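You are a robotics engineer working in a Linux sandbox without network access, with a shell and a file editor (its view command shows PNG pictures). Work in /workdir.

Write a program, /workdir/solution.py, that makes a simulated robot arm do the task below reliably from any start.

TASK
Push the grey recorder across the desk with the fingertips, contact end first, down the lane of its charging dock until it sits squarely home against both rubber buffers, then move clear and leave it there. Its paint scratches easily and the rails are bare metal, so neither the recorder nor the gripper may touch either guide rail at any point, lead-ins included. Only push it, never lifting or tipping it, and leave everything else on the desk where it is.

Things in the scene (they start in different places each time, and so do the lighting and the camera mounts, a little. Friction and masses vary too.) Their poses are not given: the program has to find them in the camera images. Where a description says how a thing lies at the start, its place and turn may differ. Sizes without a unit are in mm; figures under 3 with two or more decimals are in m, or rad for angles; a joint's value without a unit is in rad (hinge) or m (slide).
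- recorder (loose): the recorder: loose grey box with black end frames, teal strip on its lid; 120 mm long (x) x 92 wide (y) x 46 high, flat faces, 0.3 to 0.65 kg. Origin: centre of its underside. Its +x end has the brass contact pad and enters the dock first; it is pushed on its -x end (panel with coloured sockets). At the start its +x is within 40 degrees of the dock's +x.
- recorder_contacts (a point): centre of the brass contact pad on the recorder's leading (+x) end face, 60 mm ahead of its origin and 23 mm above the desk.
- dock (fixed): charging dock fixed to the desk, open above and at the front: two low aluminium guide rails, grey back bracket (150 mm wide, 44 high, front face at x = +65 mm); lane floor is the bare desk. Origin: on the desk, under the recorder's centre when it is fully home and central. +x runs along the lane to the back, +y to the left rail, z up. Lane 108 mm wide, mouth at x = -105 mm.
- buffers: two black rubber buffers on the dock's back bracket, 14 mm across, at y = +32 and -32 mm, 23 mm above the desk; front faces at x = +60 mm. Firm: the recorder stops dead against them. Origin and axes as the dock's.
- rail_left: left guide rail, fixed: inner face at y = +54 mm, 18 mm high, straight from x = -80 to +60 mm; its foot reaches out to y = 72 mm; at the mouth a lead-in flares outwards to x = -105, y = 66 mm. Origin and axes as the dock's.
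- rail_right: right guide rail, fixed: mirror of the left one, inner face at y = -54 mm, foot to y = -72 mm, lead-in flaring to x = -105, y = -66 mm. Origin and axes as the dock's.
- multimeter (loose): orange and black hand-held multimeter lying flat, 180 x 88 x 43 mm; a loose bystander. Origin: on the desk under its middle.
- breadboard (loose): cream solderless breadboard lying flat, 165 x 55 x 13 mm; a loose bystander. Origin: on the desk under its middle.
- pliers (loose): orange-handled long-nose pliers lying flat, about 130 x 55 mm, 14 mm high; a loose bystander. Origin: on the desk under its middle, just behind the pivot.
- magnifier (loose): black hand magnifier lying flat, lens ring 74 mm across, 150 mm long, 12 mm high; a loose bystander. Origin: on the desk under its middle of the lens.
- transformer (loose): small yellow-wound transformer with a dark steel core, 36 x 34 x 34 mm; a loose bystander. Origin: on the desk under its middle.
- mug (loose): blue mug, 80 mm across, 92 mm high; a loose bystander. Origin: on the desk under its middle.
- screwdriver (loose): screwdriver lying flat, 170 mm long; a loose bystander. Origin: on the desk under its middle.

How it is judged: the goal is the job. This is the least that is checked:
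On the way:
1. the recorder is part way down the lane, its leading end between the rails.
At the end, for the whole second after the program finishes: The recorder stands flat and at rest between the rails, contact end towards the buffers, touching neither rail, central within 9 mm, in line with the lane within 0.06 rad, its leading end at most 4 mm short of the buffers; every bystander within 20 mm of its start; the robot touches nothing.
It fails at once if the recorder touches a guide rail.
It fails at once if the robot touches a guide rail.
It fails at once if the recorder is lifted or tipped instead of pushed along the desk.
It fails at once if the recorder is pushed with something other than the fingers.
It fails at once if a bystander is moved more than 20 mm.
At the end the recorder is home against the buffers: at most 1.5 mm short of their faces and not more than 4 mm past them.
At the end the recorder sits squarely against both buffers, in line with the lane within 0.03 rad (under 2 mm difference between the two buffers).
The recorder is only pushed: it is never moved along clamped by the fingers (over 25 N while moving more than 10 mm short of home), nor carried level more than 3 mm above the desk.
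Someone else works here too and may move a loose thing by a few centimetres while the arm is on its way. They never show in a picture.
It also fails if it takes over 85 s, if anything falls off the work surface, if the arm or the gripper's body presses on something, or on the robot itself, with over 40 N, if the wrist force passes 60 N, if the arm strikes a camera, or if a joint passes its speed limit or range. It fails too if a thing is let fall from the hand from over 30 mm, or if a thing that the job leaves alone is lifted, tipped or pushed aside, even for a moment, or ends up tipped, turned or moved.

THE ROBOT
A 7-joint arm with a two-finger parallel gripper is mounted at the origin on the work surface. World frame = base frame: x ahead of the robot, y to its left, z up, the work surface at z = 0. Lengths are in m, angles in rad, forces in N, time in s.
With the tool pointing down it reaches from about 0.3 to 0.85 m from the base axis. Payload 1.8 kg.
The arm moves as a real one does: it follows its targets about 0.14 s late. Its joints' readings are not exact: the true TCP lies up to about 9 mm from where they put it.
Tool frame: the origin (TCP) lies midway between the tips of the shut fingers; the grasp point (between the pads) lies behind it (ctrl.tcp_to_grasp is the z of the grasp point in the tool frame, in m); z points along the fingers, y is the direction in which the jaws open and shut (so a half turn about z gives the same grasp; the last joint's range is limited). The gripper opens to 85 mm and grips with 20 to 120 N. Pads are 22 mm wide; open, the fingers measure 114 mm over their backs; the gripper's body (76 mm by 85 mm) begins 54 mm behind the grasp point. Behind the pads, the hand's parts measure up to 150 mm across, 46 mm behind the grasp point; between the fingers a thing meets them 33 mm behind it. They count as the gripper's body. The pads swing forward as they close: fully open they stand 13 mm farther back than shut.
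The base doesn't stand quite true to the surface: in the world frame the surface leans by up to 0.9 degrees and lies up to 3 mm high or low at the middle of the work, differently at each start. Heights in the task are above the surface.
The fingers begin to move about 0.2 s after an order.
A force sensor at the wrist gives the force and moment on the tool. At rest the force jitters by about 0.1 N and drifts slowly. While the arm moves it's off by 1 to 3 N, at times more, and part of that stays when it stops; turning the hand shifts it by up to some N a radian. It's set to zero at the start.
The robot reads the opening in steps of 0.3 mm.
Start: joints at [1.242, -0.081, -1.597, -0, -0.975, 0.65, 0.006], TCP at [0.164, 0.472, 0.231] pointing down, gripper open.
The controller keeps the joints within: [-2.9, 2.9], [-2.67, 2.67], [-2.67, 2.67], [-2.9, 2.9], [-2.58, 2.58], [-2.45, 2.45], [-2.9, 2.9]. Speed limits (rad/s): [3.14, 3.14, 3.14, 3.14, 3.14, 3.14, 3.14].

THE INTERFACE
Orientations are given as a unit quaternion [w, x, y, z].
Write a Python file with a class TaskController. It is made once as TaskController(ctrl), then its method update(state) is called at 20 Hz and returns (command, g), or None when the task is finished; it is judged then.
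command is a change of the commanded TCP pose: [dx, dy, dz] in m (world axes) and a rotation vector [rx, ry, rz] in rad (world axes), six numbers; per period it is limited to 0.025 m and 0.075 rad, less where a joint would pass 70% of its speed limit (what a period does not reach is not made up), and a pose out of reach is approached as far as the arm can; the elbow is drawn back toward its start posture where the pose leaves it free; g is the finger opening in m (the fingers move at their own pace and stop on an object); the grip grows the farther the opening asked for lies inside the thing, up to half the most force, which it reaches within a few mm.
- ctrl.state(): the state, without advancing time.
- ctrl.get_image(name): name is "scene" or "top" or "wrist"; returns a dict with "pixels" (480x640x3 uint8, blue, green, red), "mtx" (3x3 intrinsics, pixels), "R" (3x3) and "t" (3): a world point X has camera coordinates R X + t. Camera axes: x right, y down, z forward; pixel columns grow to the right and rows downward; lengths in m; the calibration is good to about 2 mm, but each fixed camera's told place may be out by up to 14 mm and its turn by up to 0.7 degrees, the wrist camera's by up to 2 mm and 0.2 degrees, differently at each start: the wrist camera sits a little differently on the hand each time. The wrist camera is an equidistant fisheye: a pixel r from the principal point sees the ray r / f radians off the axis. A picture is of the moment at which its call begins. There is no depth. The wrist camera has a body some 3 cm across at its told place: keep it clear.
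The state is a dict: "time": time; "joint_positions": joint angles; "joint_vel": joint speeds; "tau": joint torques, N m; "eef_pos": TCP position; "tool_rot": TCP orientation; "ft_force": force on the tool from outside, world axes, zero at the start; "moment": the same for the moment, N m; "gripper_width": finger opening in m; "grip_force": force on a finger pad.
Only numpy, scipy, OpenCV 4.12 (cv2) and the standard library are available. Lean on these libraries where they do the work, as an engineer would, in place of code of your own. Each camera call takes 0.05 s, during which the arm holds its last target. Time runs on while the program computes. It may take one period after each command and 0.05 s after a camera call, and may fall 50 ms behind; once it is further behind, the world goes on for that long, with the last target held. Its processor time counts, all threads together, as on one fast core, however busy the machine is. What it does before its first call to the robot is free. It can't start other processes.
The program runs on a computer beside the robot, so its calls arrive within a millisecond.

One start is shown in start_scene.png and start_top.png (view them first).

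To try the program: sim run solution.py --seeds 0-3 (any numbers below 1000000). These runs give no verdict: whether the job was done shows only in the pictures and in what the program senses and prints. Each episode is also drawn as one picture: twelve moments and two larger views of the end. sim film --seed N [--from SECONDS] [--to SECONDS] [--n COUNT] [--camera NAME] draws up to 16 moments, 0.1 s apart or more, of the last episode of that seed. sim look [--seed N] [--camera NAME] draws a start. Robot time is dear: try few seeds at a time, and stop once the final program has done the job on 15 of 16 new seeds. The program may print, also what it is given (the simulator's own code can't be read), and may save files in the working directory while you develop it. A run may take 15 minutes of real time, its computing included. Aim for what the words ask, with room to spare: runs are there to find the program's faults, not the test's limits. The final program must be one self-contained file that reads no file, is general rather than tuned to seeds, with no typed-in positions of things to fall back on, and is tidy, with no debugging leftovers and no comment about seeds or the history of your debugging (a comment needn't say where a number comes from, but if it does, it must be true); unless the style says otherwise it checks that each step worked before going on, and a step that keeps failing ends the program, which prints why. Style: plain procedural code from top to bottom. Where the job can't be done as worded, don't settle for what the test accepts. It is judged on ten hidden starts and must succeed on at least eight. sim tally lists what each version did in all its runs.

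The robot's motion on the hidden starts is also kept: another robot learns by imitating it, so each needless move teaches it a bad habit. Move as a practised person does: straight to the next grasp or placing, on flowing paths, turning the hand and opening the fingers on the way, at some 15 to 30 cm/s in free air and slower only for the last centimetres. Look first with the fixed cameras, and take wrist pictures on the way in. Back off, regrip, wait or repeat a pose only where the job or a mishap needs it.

View /workdir/start_scene.png

View /workdir/start_top.png

```bash
cd /workdir; ls -la; sim --help; sim run --help; sim look --help; sim film --help; nproc; python3 -c "import cv2,scipy,numpy;print(cv2.__version__,scipy.__version__,numpy.__version__)"
```

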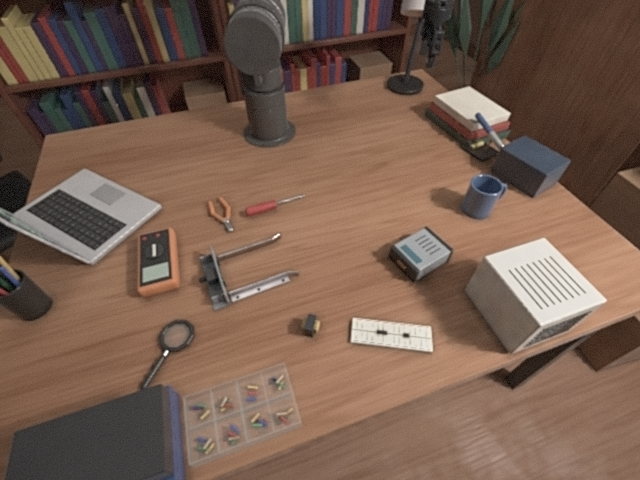

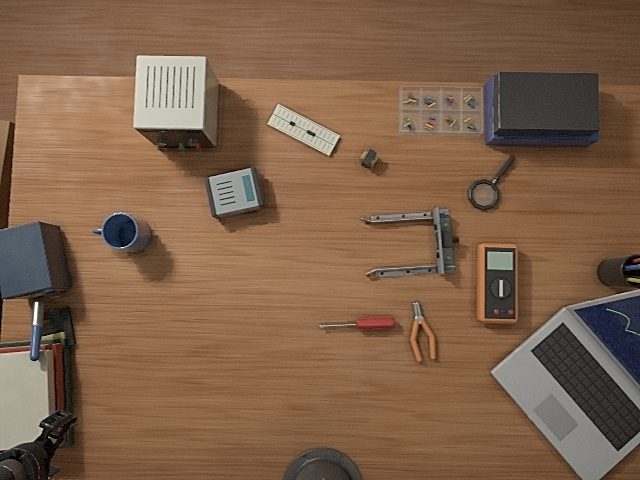

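```text
total 908
drwxr-xr-x  3 agent agent   4096 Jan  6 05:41 .
drwxr-xr-x 23 root  root    4096 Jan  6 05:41 ..
drwxr-xr-x  2 agent agent   4096 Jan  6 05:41 pics
-rw-r--r--  1 agent agent 467396 Jan  1  1970 start_scene.png
-rw-r--r--  1 agent agent 442650 Jan  1  1970 start_top.png
usage: sim [-h] {run,look,film,tally} ...

positional arguments:
  {run,look,film,tally}

options:
  -h, --help            show this help message and exit
usage: sim run [-h] [--seeds SEEDS] [--film] program

positional arguments:
  program

options:
  -h, --help     show this help message and exit
  --seeds SEEDS
  --film
usage: sim look [-h] [--seed SEED] [--camera CAMERA]

options:
  -h, --help       show this help message and exit
  --seed SEED
  --camera CAMERA
usage: sim film [-h] [--seed SEED] [--from START] [--to STOP] [--n N]
                [--camera CAMERA]

options:
  -h, --help       show this help message and exit
  --seed SEED
  --from START
  --to STOP
  --n N
  --camera CAMERA
4
4.12.0 1.16.1 2.3.5
```

```bash
cd /workdir; for s in 1 2 3 4 5 6 7 8; do sim look --seed $s --camera top; done; sim look --seed 1 --camera wrist; sim look --seed 1; ls pics; sim tally
```

```text
picture: /workdir/pics/look_1.png
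picture: /workdir/pics/look_2.png
picture: /workdir/pics/look_3.png
picture: /workdir/pics/look_4.png
picture: /workdir/pics/look_5.png
picture: /workdir/pics/look_6.png
picture: /workdir/pics/look_7.png
picture: /workdir/pics/look_8.png
picture: /workdir/pics/look_9.png
picture: /workdir/pics/look_10.png
look_1.png
look_10.png
look_2.png
look_3.png
look_4.png
look_5.png
look_6.png
look_7.png
look_8.png
look_9.png
no runs yet
```

```bash
cd /workdir; python3 -c "
import cv2,numpy as np
I=[cv2.imread(f'pics/look_{i}.png') for i in range(1,11)]
print([i.shape for i in I])
cv2.imwrite('m.png',np.vstack([np.hstack(I[0:3]),np.hstack(I[3:6]),np.hstack(I[6:9])]))
"
```

View /workdir/m.png

```text
[(480, 640, 3), (480, 640, 3), (480, 640, 3), (480, 640, 3), (480, 640, 3), (480, 640, 3), (480, 640, 3), (480, 640, 3), (480, 640, 3), (480, 640, 3)]
```

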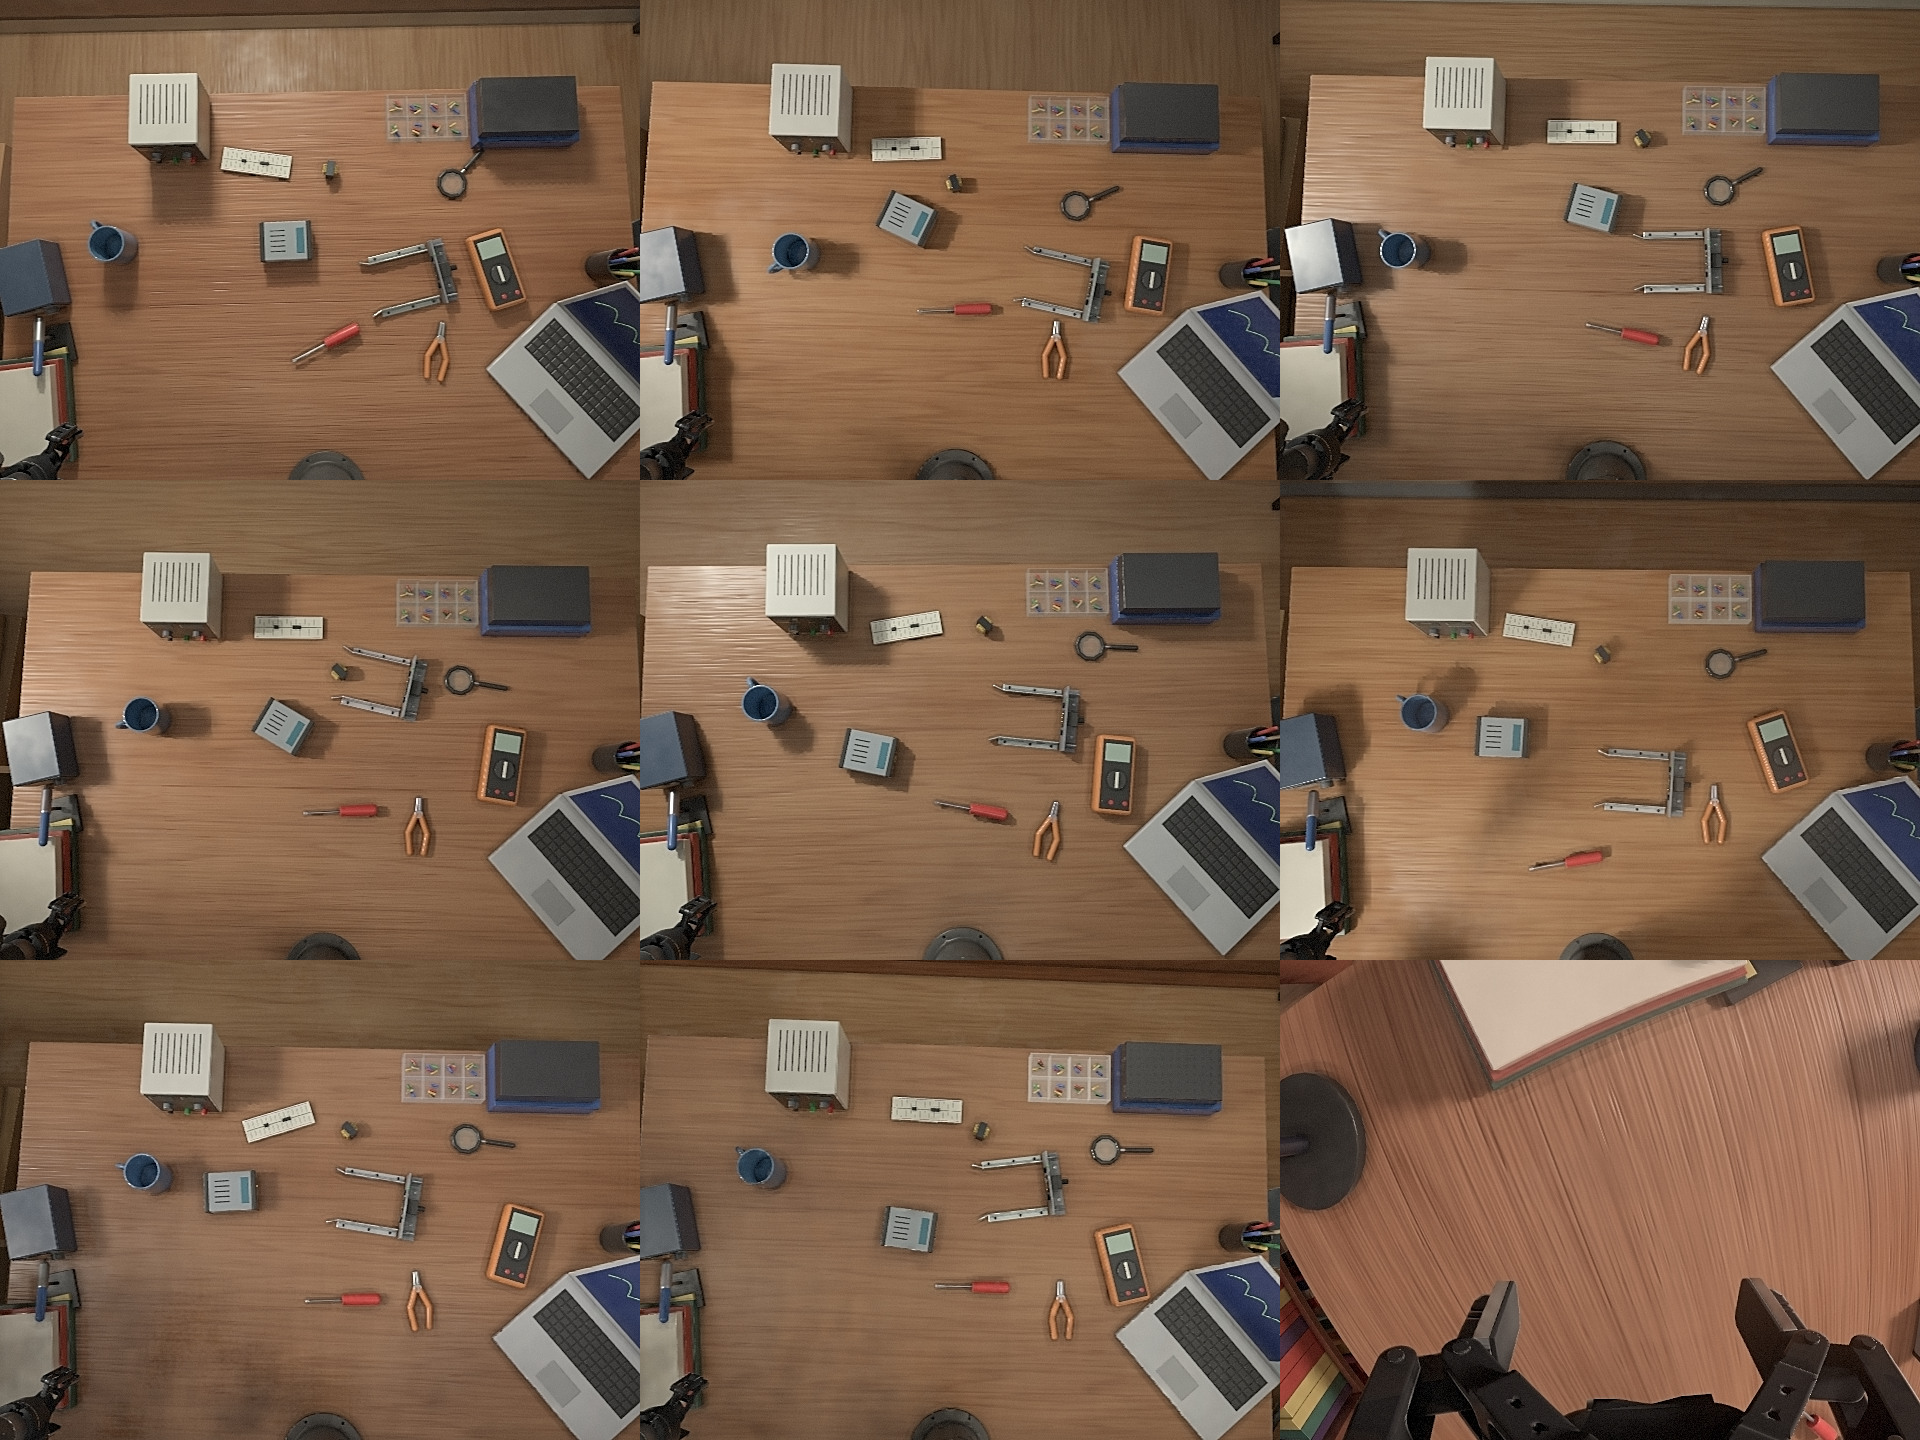

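```bash
cd /workdir; mkdir -p data; cat > probe0.py <<'E'
import numpy as np, pickle, time
class TaskController:
    def __init__(s, ctrl):
        s.c=ctrl
        print([a for a in dir(ctrl) if not a.startswith('_')], ctrl.tcp_to_grasp)
    def update(s, st):
        d={n:s.c.get_image(n) for n in ('top','scene','wrist')}
        d['st']=st
        np.set_printoptions(precision=4,suppress=True)
        print(st)
        for n in ('top','scene','wrist'):
            i=d[n]; print(n,i.keys(),i['mtx'],i['R'],-np.array(i['R']).T@i['t'])
        pickle.dump(d,open('data/p0_%d.pkl'%int(time.time()*1000),'wb'))
        return None
E
sim run probe0.py --seeds 0; ls data
time (for s in $(seq 9 40); do sim look --seed $s --camera top; done) | tail -3
```

```text
seed 0: ran (1.45 s)
  peaks (forces smoothed over 0.04 s; joint_speed as a share of its limit): {'wrist_N': 0.92, 'joint_speed': 0.01}
  printed:
    ['MotionError', 'get_image', 'state', 'tcp_to_grasp'] -0.0187
    {'time': 0.0, 'joint_positions': array([ 1.2422, -0.0758, -1.609 ,  0.0013, -0.9772,  0.6504,  0.0062]), 'joint_vel': array([-0.0035,  0.0189, -0.034 ,  0.005 , -0.0111,  0.0104,  0.0004]), 'tau': array([ -0.0336, -33.9293,  36.9865,  -1.7492,   2.1982,   0.0227,
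             0.01  ]), 'eef_pos': array([0.1617, 0.4665, 0.2222]), 'tool_rot': array([ 0.0051,  0.815 ,  0.5794, -0.0082]), 'ft_force': array([0., 0., 0.]), 'moment': array([-0.0014, -0.0009, -0.0021]), 'grip_force': 0.0, 'gripper_width': 0.08553999999999999}
    top dict_keys(['pixels', 'mtx', 'R', 't']) [[507.6824   0.     322.0282]
     [  0.     507.6824 246.5856]
     [  0.       0.       1.    ]] [[-0.013  -0.9999 -0.0069]
     [-0.9958  0.0136 -0.0902]
     [ 0.0902  0.0057 -0.9959]] [ 0.4583 -0.015   1.1888]
    scene dict_keys(['pixels', 'mtx', 'R', 't']) [[346.5722   0.     319.1017]
     [  0.     346.5722 235.7249]
     [  0.       0.       1.    ]] [[ 0.3166  0.9484  0.0156]
     [ 0.7311 -0.2335 -0.6411]
     [-0.6044  0.2143 -0.7673]] [ 1.0685 -0.181   0.7191]
    wrist dict_keys(['pixels', 'mtx', 'R', 't']) [[404.7788   0.     314.718 ]
     [  0.     404.7788 240.7685]
     [  0.       0.       1.    ]] [[ 0.9449 -0.3274 -0.0006]
     [-0.3074 -0.8879  0.3423]
     [-0.1126 -0.3232 -0.9396]] [0.1761 0.5524 0.362 ]
1 run
p0_1799214187116.pkl
picture: /workdir/pics/look_40.png
picture: /workdir/pics/look_41.png
picture: /workdir/pics/look_42.png

real	1m0.896s
user	0m0.750s
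sys	0m0.212s
```

```bash
cd /workdir; python3 -c "
import cv2,numpy as np
I=[]
for s in range(9,41):
    i=cv2.imread(f'pics/look_{s+2}.png')[50:400,70:550].copy(); cv2.putText(i,str(s),(5,340),0,1,(255,255,255),2); I.append(i)
for k in range(2):
    cv2.imwrite(f'm{k}.png',np.vstack([np.hstack(I[k*16+r*4:k*16+r*4+4]) for r in range(4)]))
"
```

View /workdir/m0.png

View /workdir/m1.png

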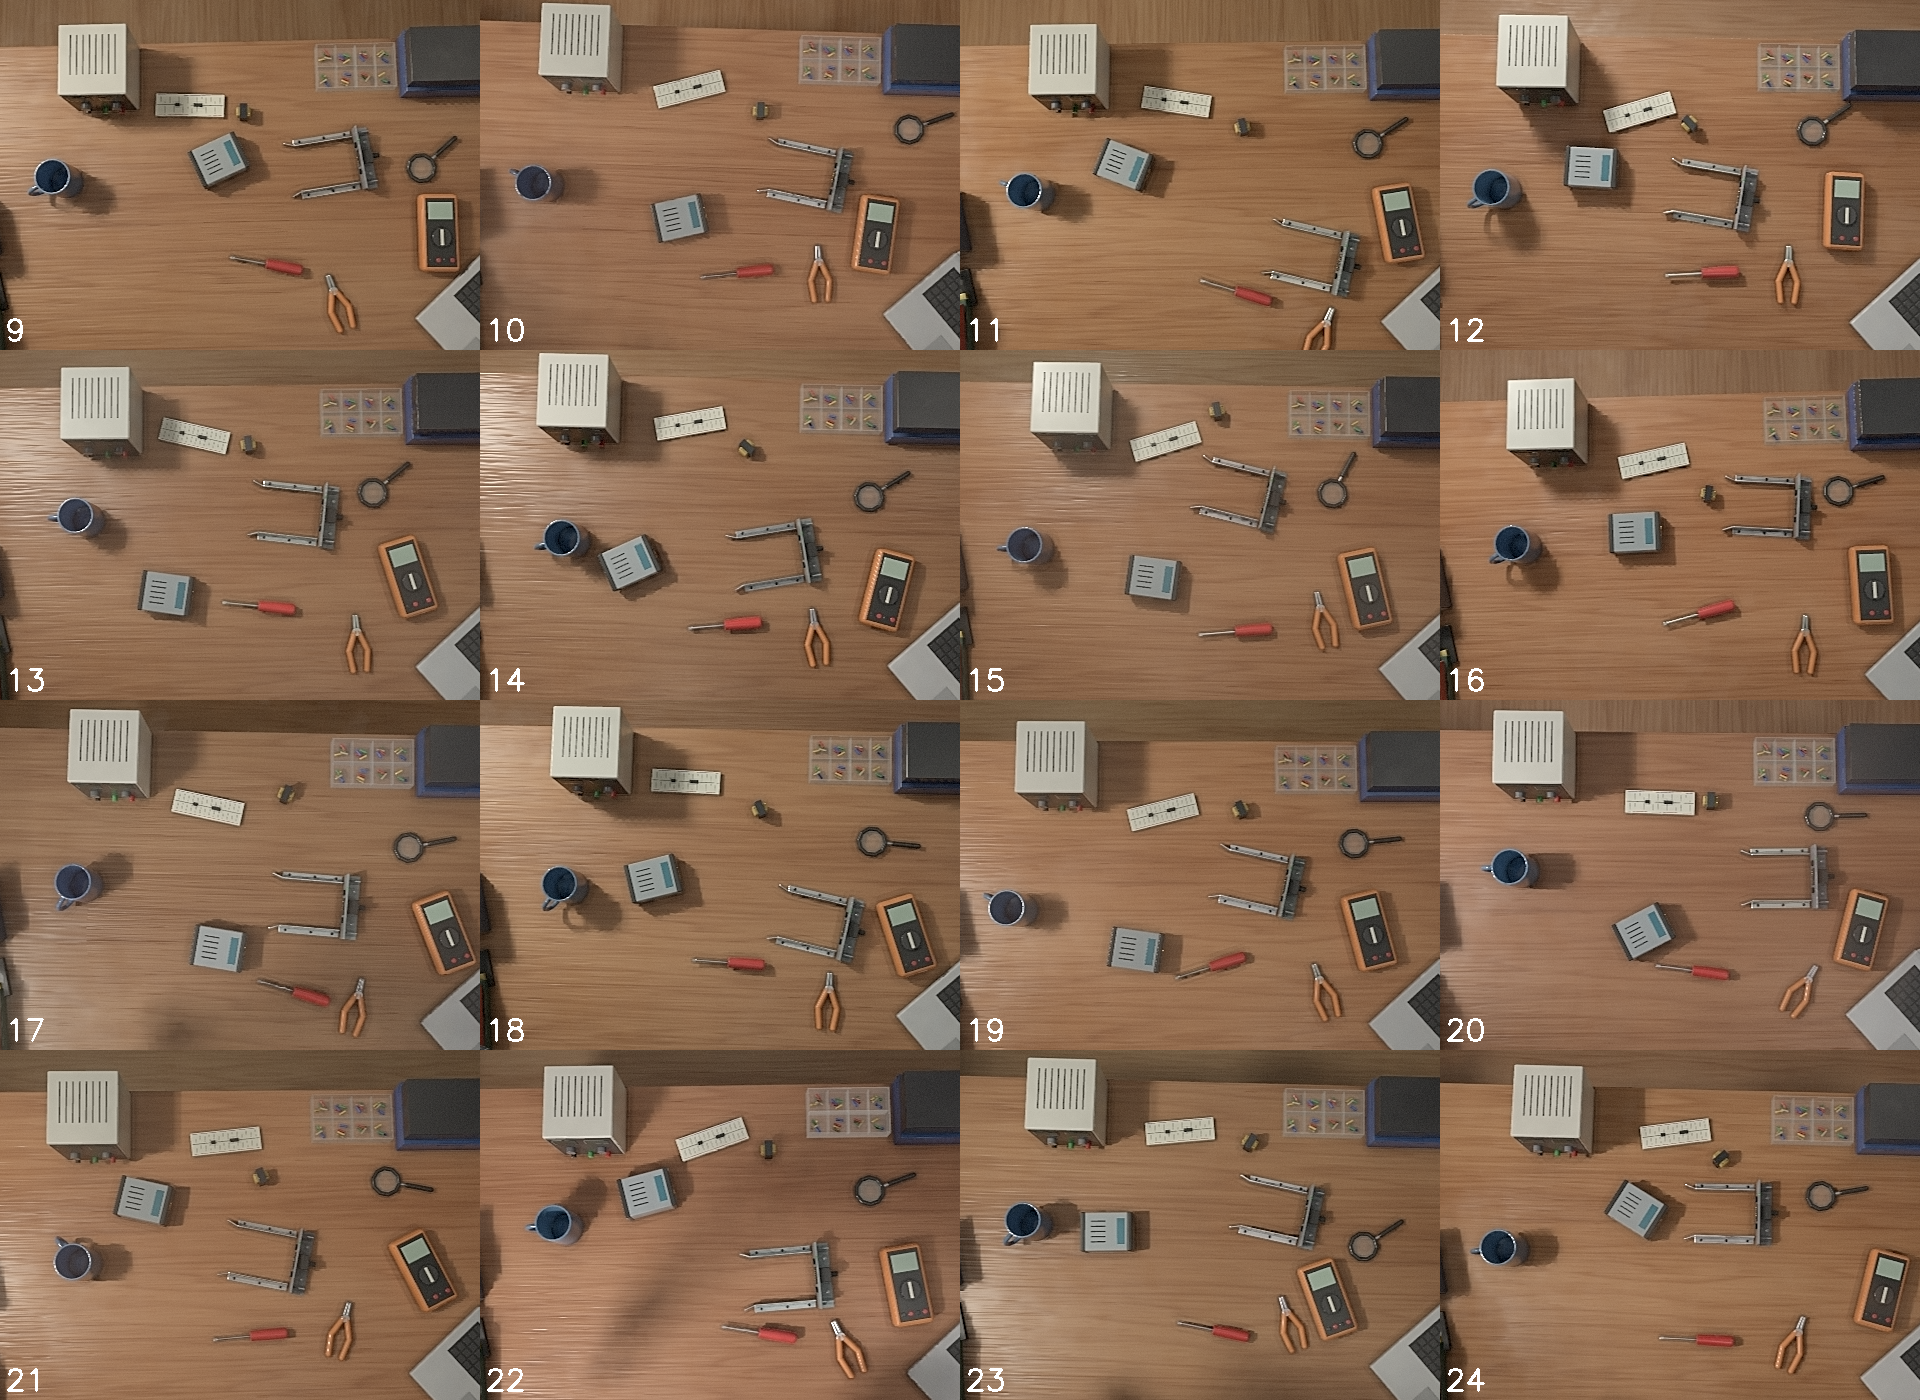

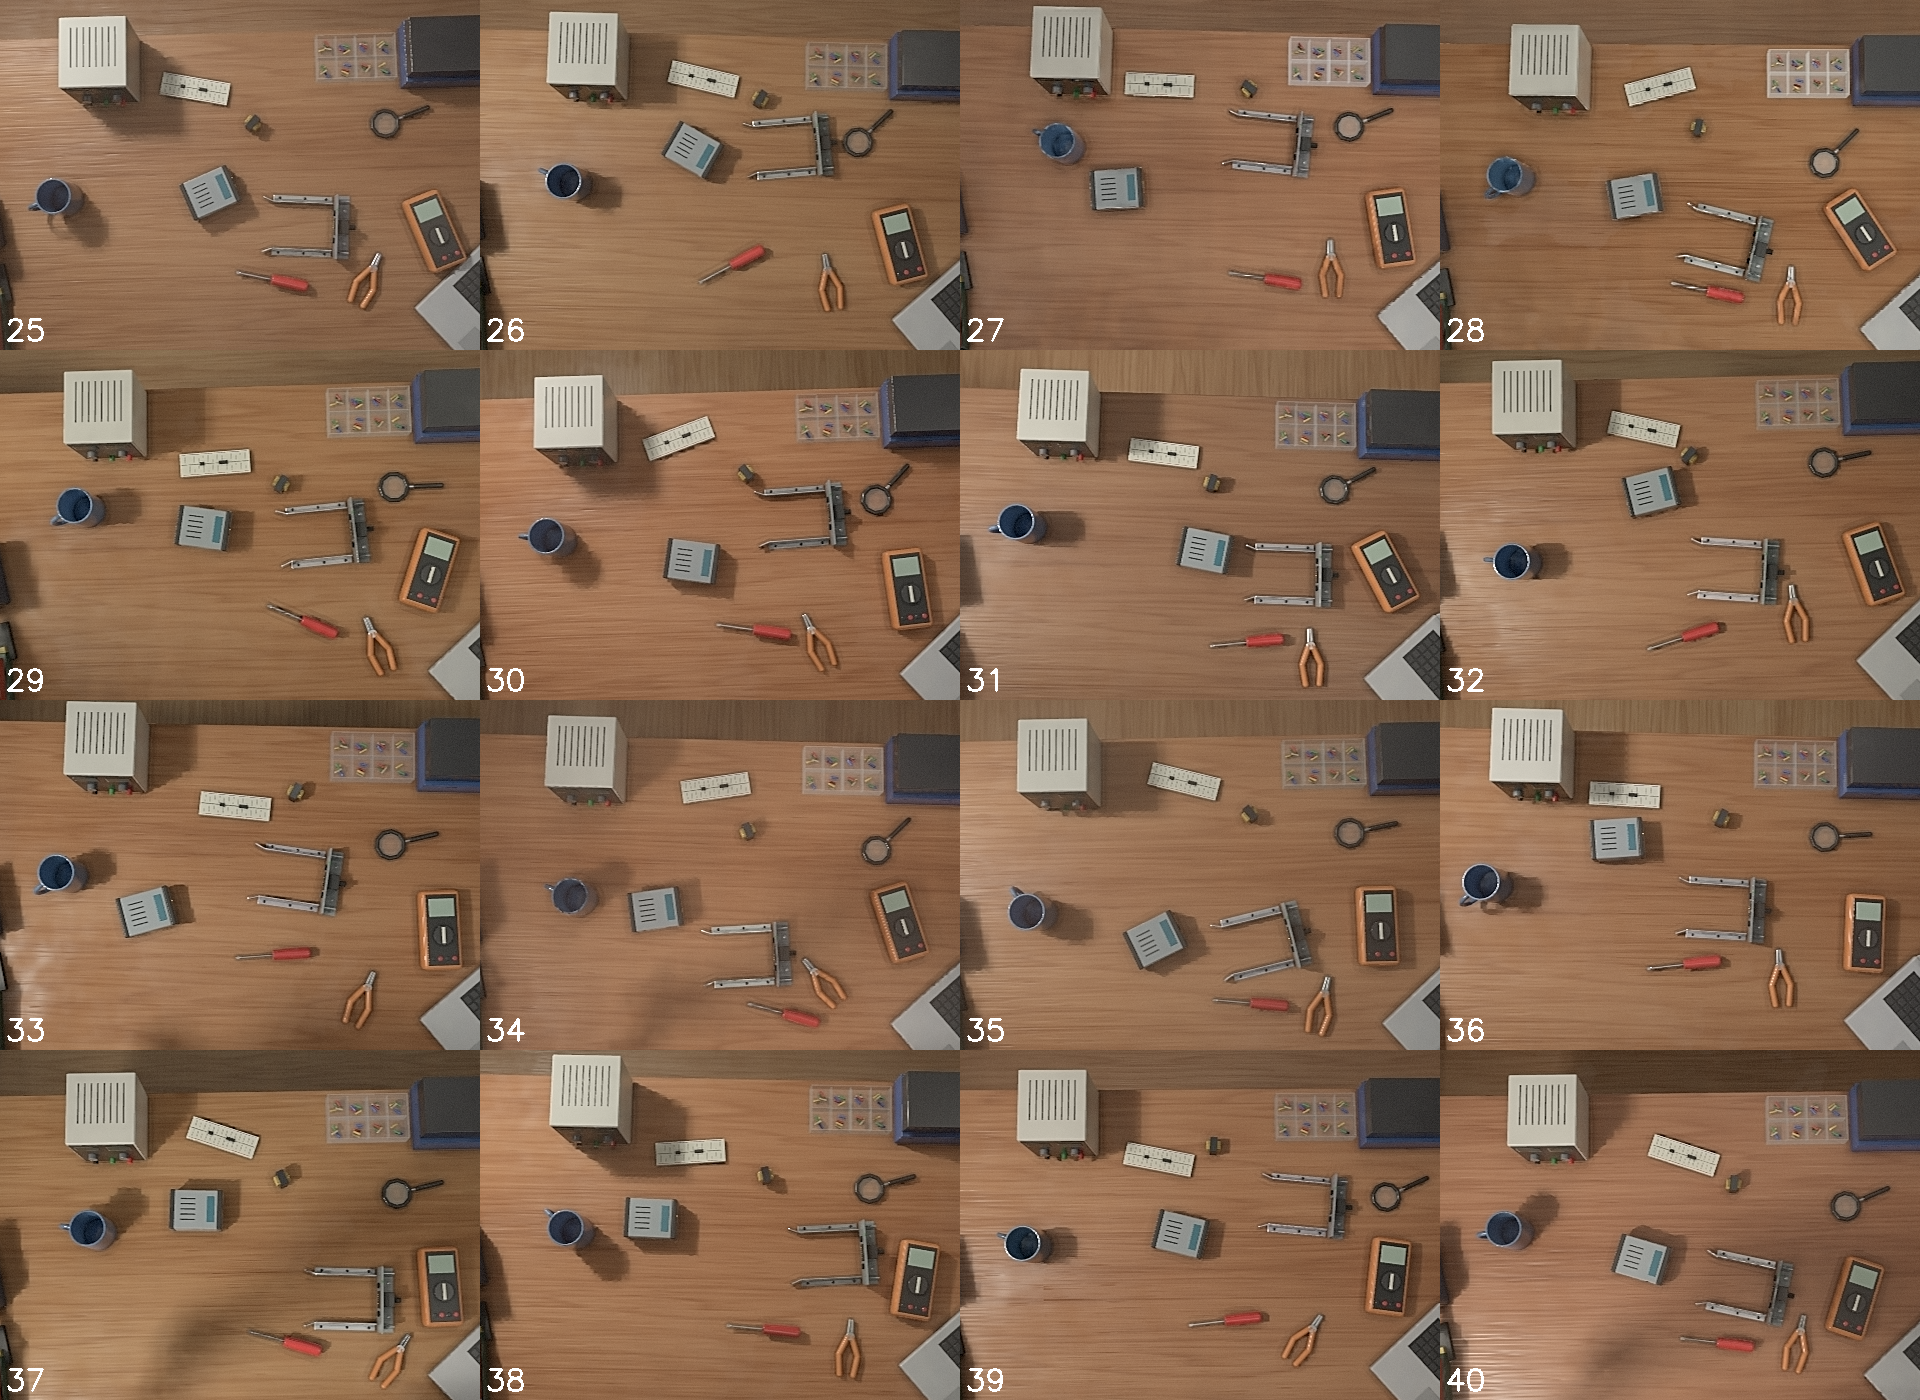

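```bash
cd /workdir; cat > probe1.py <<'E'
import numpy as np, pickle, time
from scipy.spatial.transform import Rotation as Ro
def rot(yaw,tilt,sgn):
    return Ro.from_euler('z',yaw)*Ro.from_euler('y',-tilt)*Ro.from_matrix(np.diag([sgn,-sgn,-1.]))
class TaskController:
    def __init__(s, ctrl):
        s.c=ctrl; s.g=s.run(); next(s.g)
    def update(s, st):
        try: return s.g.send(st)
        except StopIteration: return None
    def run(s):
        st=yield
        np.set_printoptions(precision=4,suppress=True)
        w=s.c.get_image('wrist'); R=Ro.from_quat(st['tool_rot'],scalar_first=True); p=st['eef_pos'].copy()
        st=s.c.state(); R1=Ro.from_quat(st['tool_rot'],scalar_first=True)
        off=R1.inv().apply(-w['R'].T@w['t']-st['eef_pos']); print('cam in tool',off)
        sg=np.sign(off[0]); log=[];shots=[]
        cur=np.r_[p,np.arctan2(*(R.apply([sg,0,0])[[1,0]])),0.]
        t=s.c.get_image('top')
        def back(u,v,z):
            C=-t['R'].T@t['t']; d=t['R'].T@np.linalg.inv(t['mtx'])@[u,v,1]; return C+d*(z-C[2])/d[2]
        r=back(234,192,.046); d=back(412,243,0); print(r,d)
        h=-np.pi/2
        for goal,T in [([r[0]-.01,r[1]+.08,.16,h+.2,.5],3.0),([r[0]-.01,r[1]+.08,.07,h+.2,.5],1),([r[0]-.01,r[1]+.06,.08,h+.2,.0],1),([d[0],d[1]+.2,.09,h,.52],1.5),([d[0],d[1]+.08,.07,h,.52],1.2),([d[0],d[1]+.06,.09,h,0],1.2),([d[0]-.07,d[1],.08,0,.3],1.5)]:
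            goal=np.array(goal); n=int(T*20); a=cur.copy()
            for i in range(1,n+11):
                u=min(1,i/n); u=u*u*(3-2*u); cur=a+(goal-a)*u
                Rn=rot(cur[3],cur[4],sg)
                st=yield np.r_[cur[:3]-p,(Rn*R.inv()).as_rotvec()],0.06
                p=cur[:3].copy();R=Rn
                log.append((cur.copy(),st))
            print(goal,st['eef_pos'],(R*Ro.from_quat(st['tool_rot'],scalar_first=True).inv()).as_rotvec(),st['joint_positions'],st['ft_force'],st['gripper_width'])
            shots.append(dict(st=st,**{n:s.c.get_image(n) for n in ('wrist','top','scene')}))
        pickle.dump((log,shots),open('data/p1.pkl','wb'))
E
sim run probe1.py --seeds 0; python3 -c "
import pickle,cv2,numpy as np
log,sh=pickle.load(open('data/p1.pkl','rb'))
I=[s['wrist']['pixels'] for s in sh]+[sh[3]['top']['pixels'],sh[3]['scene']['pixels']]
cv2.imwrite('m.png',np.vstack([np.hstack(I[0:3]),np.hstack(I[3:6]),np.hstack(I[6:9])]))
"
```

View /workdir/m.png

```text
seed 0: ran (16.35 s)
  peaks (forces smoothed over 0.04 s; joint_speed as a share of its limit): {'wrist_N': 1.5, 'joint_speed': 0.62}
  printed:
    cam in tool [ 0.0837 -0.0147 -0.143 ]
    [0.6899 0.191  0.046 ] [ 0.5716 -0.2197  0.    ]
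    [ 0.6799  0.271   0.16   -1.3708  0.5   ] [0.6821 0.2773 0.1683] [ 0.0189  0.0022 -0.0004] [ 0.6421  0.8216 -0.7838 -0.4729 -0.6843  1.0706  1.9759] [ 0.1233 -6.4381  1.5496] 0.059877999999999994
    [ 0.6799  0.271   0.07   -1.3708  0.5   ] [0.6829 0.277  0.08  ] [0.0183 0.0042 0.0005] [ 0.6378  0.8828 -0.8657 -0.4665 -0.6334  0.9907  2.039 ] [ 0.215  -6.9333  1.8308] 0.059877999999999994
    [ 0.6799  0.251   0.08   -1.3708  0.    ] [0.682  0.257  0.0883] [ 0.0194  0.0018 -0.0004] [ 0.3751  0.6507 -1.0667 -0.0189 -0.6425  0.7871  1.7482] [ 0.1763 -6.819   0.1533] 0.059877999999999994
    [ 0.5716 -0.0197  0.09   -1.5708  0.52  ] [ 0.5745 -0.0137  0.0994] [ 0.0185 -0.      0.0003] [ 0.3445  0.3433 -1.5476 -0.5068 -0.8314  0.6336  2.0256] [-0.3127 -6.856   1.6308] 0.059877999999999994
    [ 0.5716 -0.1397  0.07   -1.5708  0.52  ] [ 0.5743 -0.1337  0.0791] [ 0.0191 -0.0008  0.    ] [ 0.1481  0.3111 -1.6374 -0.5511 -0.8001  0.5227  1.8927] [-0.175  -6.5484  1.8828] 0.059877999999999994
    [ 0.5716 -0.1597  0.09   -1.5708  0.    ] [ 0.5743 -0.1537  0.099 ] [ 0.0197 -0.0006 -0.001 ] [-0.2425  0.265  -1.5124 -0.0198 -0.7957  0.5643  1.3314] [-0.3121 -7.1443  0.0842] 0.059877999999999994
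    [ 0.5016 -0.2197  0.08    0.      0.3   ] [ 0.504  -0.2136  0.0893] [-0.0028  0.0131  0.0232] [-0.5141 -0.1239 -1.9673  0.1733 -0.7859  0.2423 -0.56  ] [ 2.6055 -3.1558  0.998 ] 0.059877999999999994
seed 0 drawn, picture: /workdir/pics/film_2_0.png
1 run
```

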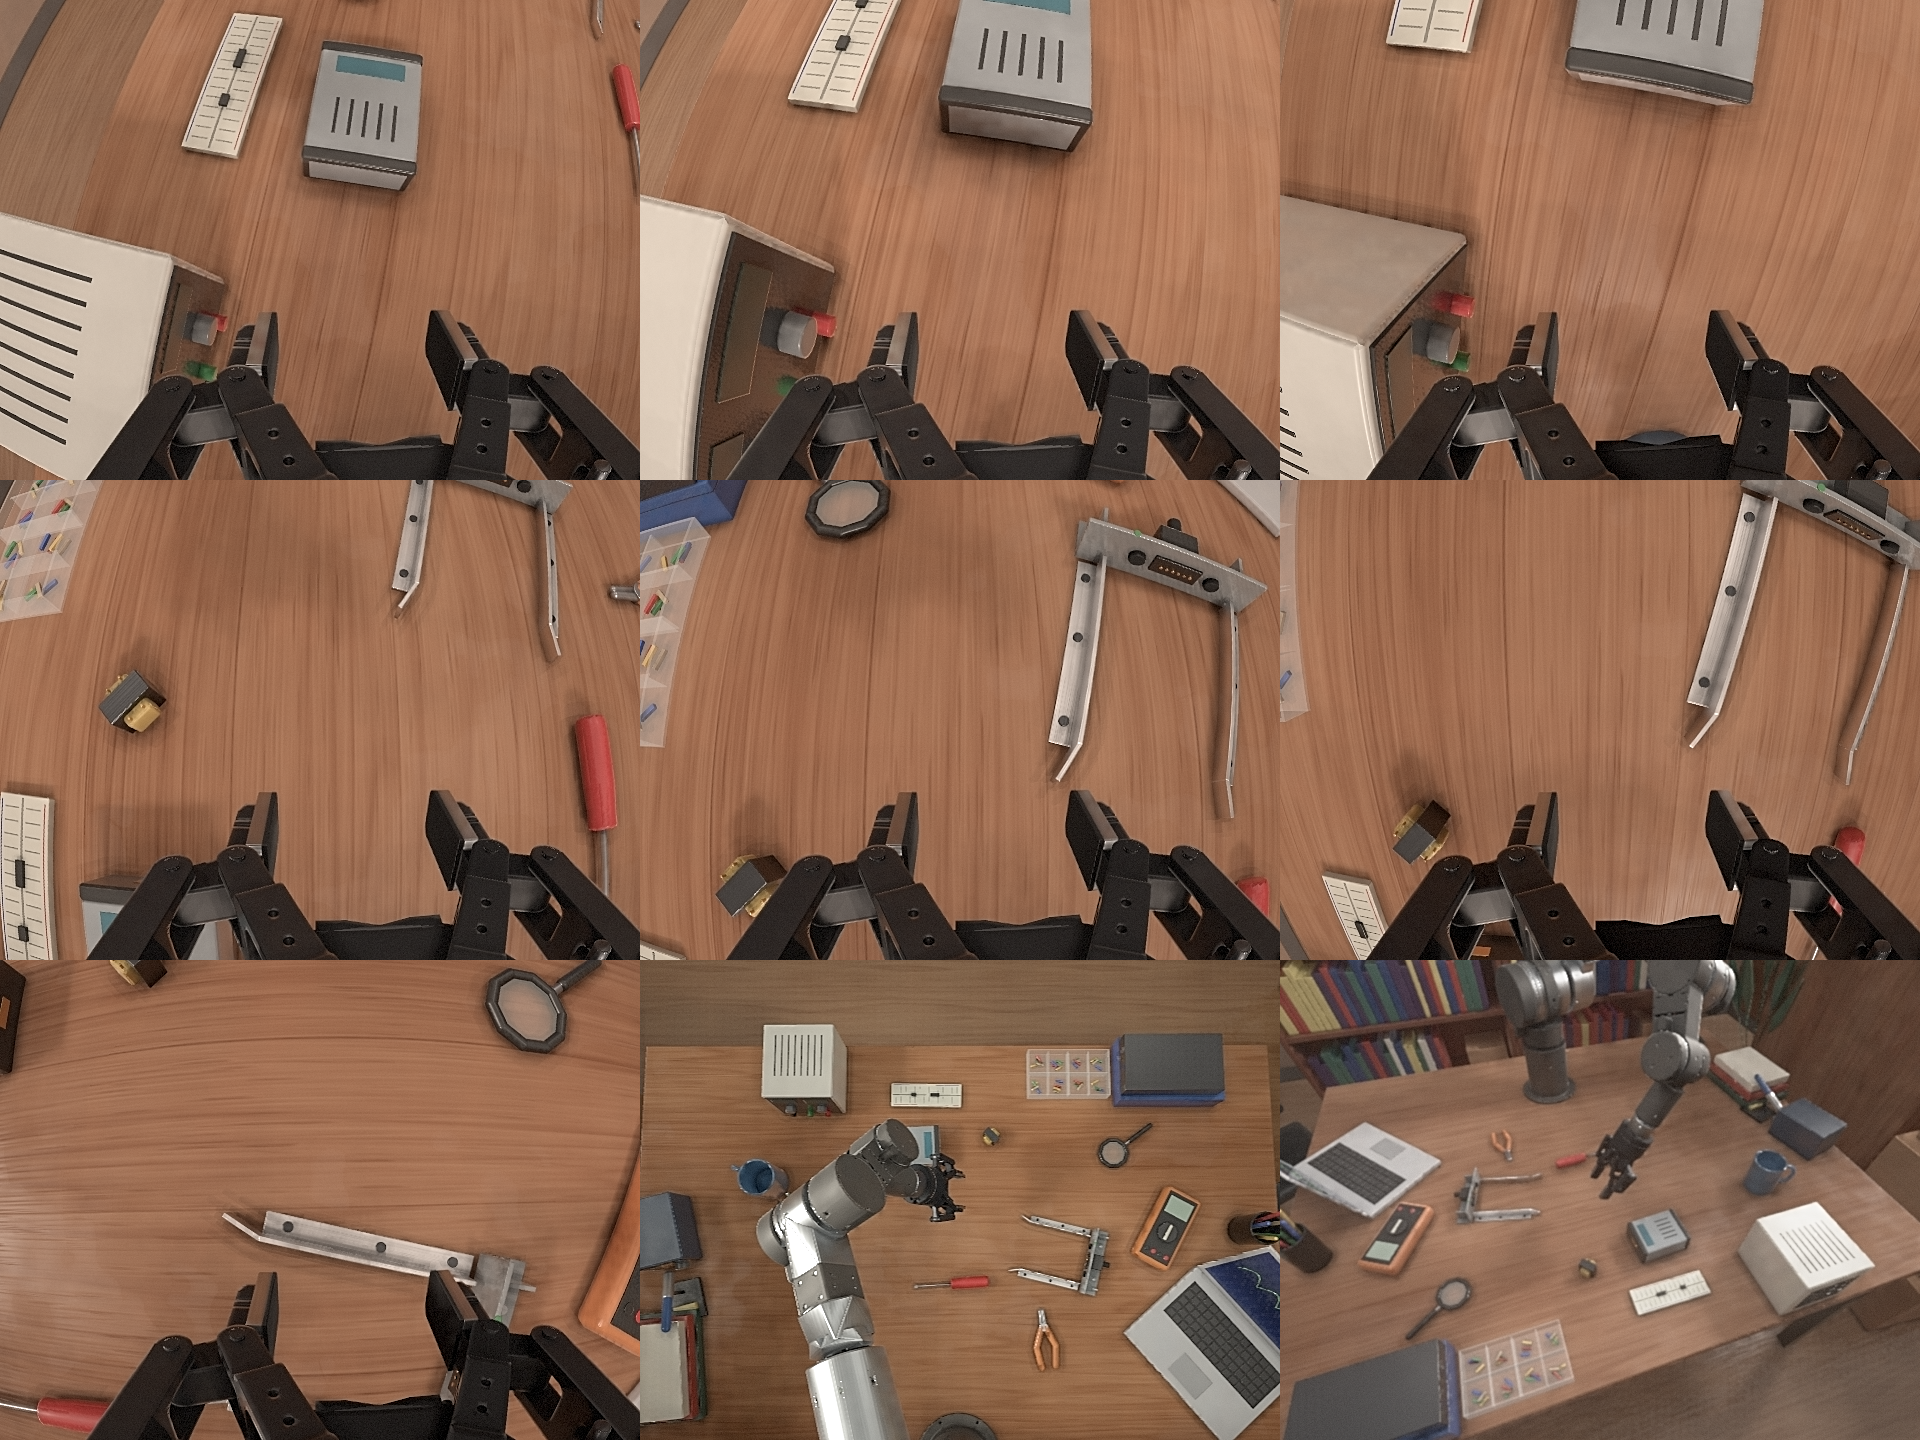

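```bash
cd /workdir; cat > u.py <<'E'
import pickle,cv2,numpy as np
from scipy.spatial.transform import Rotation as Ro
np.set_printoptions(precision=4,suppress=True,linewidth=150)
def proj(im,X,fish):
    c=X@im['R'].T+im['t']; K=im['mtx']
    if fish:
        r=np.hypot(c[...,0],c[...,1]); s=np.arctan2(r,c[...,2])/np.maximum(r,1e-9)
    else: s=1/c[...,2]
    return c[...,:2]*s[...,None]*K[0,0]+K[:2,2]
def back(im,uv,z,fish):
    K=im['mtx']; a=(np.array(uv,float)-K[:2,2])/K[0,0]
    if fish:
        r=np.hypot(*a); d=np.r_[a/r*np.sin(r),np.cos(r)]
    else: d=np.r_[a,1]
    C=-im['R'].T@im['t']; d=im['R'].T@d; return C+d*(z-C[2])/d[2]
def rect(im,pose,z,fish,hx,hy,s=5000):
    x,y=np.meshgrid(np.arange(-hx,hx,1/s),-np.arange(-hy,hy,1/s)); c,n=np.cos(pose[2]),np.sin(pose[2])
    uv=proj(im,np.dstack([pose[0]+c*x-n*y,pose[1]+n*x+c*y,x*0+z]),fish).astype(np.float32)
    return cv2.remap(im['pixels'],uv[...,0],uv[...,1],cv2.INTER_CUBIC)
E
python3 -c "
from u import *
log,sh=pickle.load(open('data/p1.pkl','rb'))
w=sh[0]['wrist']
P=np.array([back(w,p,.046,1) for p in [(323,41),(422,54),(416,172),(302,155)]]);print(P)
c=P.mean(0);d=P[0]+P[1]-P[2]-P[3];pose=[c[0],c[1],np.arctan2(d[1],d[0])];print(pose)
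a=rect(w,pose,.046,1,.09,.07);b=rect(sh[1]['wrist'],pose,.046,1,.09,.07)
up=lambda i,r:cv2.resize(i[r[1]:r[1]+r[3],r[0]:r[0]+r[2]],(900,700),interpolation=cv2.INTER_CUBIC)
cv2.imwrite('m.png',np.vstack([np.hstack([a[:700,:900],b[:700,:900]]),np.hstack([up(sh[4]['wrist']['pixels'],(370,20,270,210)),up(sh[4]['wrist']['pixels'],(370,140,270,210))])]))
C=np.array([l[0][:3] for l in log]);M=np.array([l[1]['eef_pos'] for l in log]);T=np.array([l[1]['time'] for l in log])
print(T[:5],np.diff(T).max())
for i in range(68,104): print(T[i].round(2),C[i],M[i]-[.0025,.006,.009],log[i][1]['ft_force'])
"
```

View /workdir/m.png

```text
[[0.736  0.0481 0.046 ]
 [0.6481 0.0403 0.046 ]
 [0.6418 0.1558 0.046 ]
 [0.7303 0.1609 0.046 ]]
[np.float64(0.6890527531609446), np.float64(0.10128462459337344), np.float64(-1.5186854014160094)]
[0.15 0.2  0.25 0.3  0.35] 0.20000000000000018
3.55 [0.6799 0.271  0.16  ] [0.6793 0.2709 0.1587] [ 0.3356 -6.8219  1.3786]
3.6 [0.6799 0.271  0.16  ] [0.6796 0.2713 0.1593] [ 0.1233 -6.4381  1.5496]
3.8 [0.6799 0.271  0.1593] [0.6798 0.2711 0.1592] [ 0.2909 -6.6249  1.4694]
3.85 [0.6799 0.271  0.1575] [0.6802 0.271  0.1595] [ 0.3467 -6.734   1.7615]
3.9 [0.6799 0.271  0.1545] [0.6804 0.2711 0.1594] [ 0.3565 -6.9233  1.3369]
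3.95 [0.6799 0.271  0.1506] [0.6807 0.2713 0.1591] [ 0.2317 -6.5266  1.4616]
4.0 [0.6799 0.271  0.1459] [0.6809 0.2713 0.1587] [-0.0002 -6.357   2.0256]
4.05 [0.6799 0.271  0.1406] [0.6812 0.2713 0.1571] [ 0.3049 -6.6955  2.4189]
4.1 [0.6799 0.271  0.1346] [0.6816 0.2713 0.1537] [ 0.5107 -6.8298  2.1343]
4.15 [0.6799 0.271  0.1283] [0.6817 0.2711 0.1492] [ 0.3534 -6.8388  2.2392]
4.2 [0.6799 0.271  0.1217] [0.6817 0.2709 0.1433] [ 0.7694 -6.9727  2.7093]
4.25 [0.6799 0.271  0.115 ] [0.6815 0.2704 0.1362] [ 0.5126 -7.0353  2.3429]
4.3 [0.6799 0.271  0.1083] [0.681  0.27   0.1285] [ 0.543  -6.885   2.0118]
4.35 [0.6799 0.271  0.1017] [0.6804 0.2699 0.1207] [ 0.3888 -7.1461  1.1683]
4.4 [0.6799 0.271  0.0954] [0.6801 0.27   0.1133] [-0.1968 -6.4035  1.6325]
4.45 [0.6799 0.271  0.0894] [0.68   0.2701 0.1063] [ 0.6435 -6.3146  1.1063]
4.5 [0.6799 0.271  0.0841] [0.68   0.2702 0.0998] [ 0.5063 -6.6038  1.3287]
4.55 [0.6799 0.271  0.0794] [0.6799 0.2703 0.0937] [ 0.8388 -6.0702  1.2305]
4.6 [0.6799 0.271  0.0755] [0.6799 0.2704 0.088 ] [ 0.701  -6.3557  1.463 ]
4.65 [0.6799 0.271  0.0725] [0.6798 0.2704 0.0828] [ 0.7033 -6.6025  1.1929]
4.7 [0.6799 0.271  0.0707] [0.6797 0.2704 0.0784] [ 0.2063 -6.8832  1.5601]
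4.75 [0.6799 0.271  0.07  ] [0.6796 0.2704 0.0748] [ 0.2571 -7.1125  1.6173]
4.8 [0.6799 0.271  0.07  ] [0.6795 0.2704 0.0723] [ 0.3213 -6.7073  0.9557]
4.85 [0.6799 0.271  0.07  ] [0.6796 0.2704 0.0709] [ 0.4063 -6.9714  1.0913]
4.9 [0.6799 0.271  0.07  ] [0.6797 0.2705 0.0705] [ 0.4317 -6.6564  1.3941]
4.95 [0.6799 0.271  0.07  ] [0.6801 0.2708 0.0708] [ 0.4802 -6.5072  1.5636]
5.0 [0.6799 0.271  0.07  ] [0.6804 0.271  0.071 ] [ 0.4039 -6.6084  1.8985]
5.05 [0.6799 0.271  0.07  ] [0.6804 0.271  0.0709] [ 0.2251 -6.6603  1.7721]
5.1 [0.6799 0.271  0.07  ] [0.6802 0.2709 0.0706] [ 0.1407 -6.7438  1.2994]
5.15 [0.6799 0.271  0.07  ] [0.6802 0.2709 0.0706] [ 0.0439 -6.7315  1.3455]
5.2 [0.6799 0.271  0.07  ] [0.6803 0.2709 0.0708] [ 0.1861 -6.7979  1.5221]
5.25 [0.6799 0.271  0.07  ] [0.6804 0.271  0.071 ] [ 0.215  -6.9333  1.8308]
5.45 [0.6799 0.2709 0.0701] [0.6797 0.2708 0.0701] [ 0.2927 -6.6815  1.7229]
5.5 [0.6799 0.2705 0.0703] [0.6797 0.2709 0.07  ] [ 0.1483 -6.7528  1.8155]
5.55 [0.6799 0.2698 0.0706] [0.6795 0.2713 0.069 ] [ 0.5214 -6.3244  2.9325]
5.6 [0.6799 0.2689 0.071 ] [0.6787 0.2713 0.0663] [ 0.5409 -5.9463  1.623 ]
```

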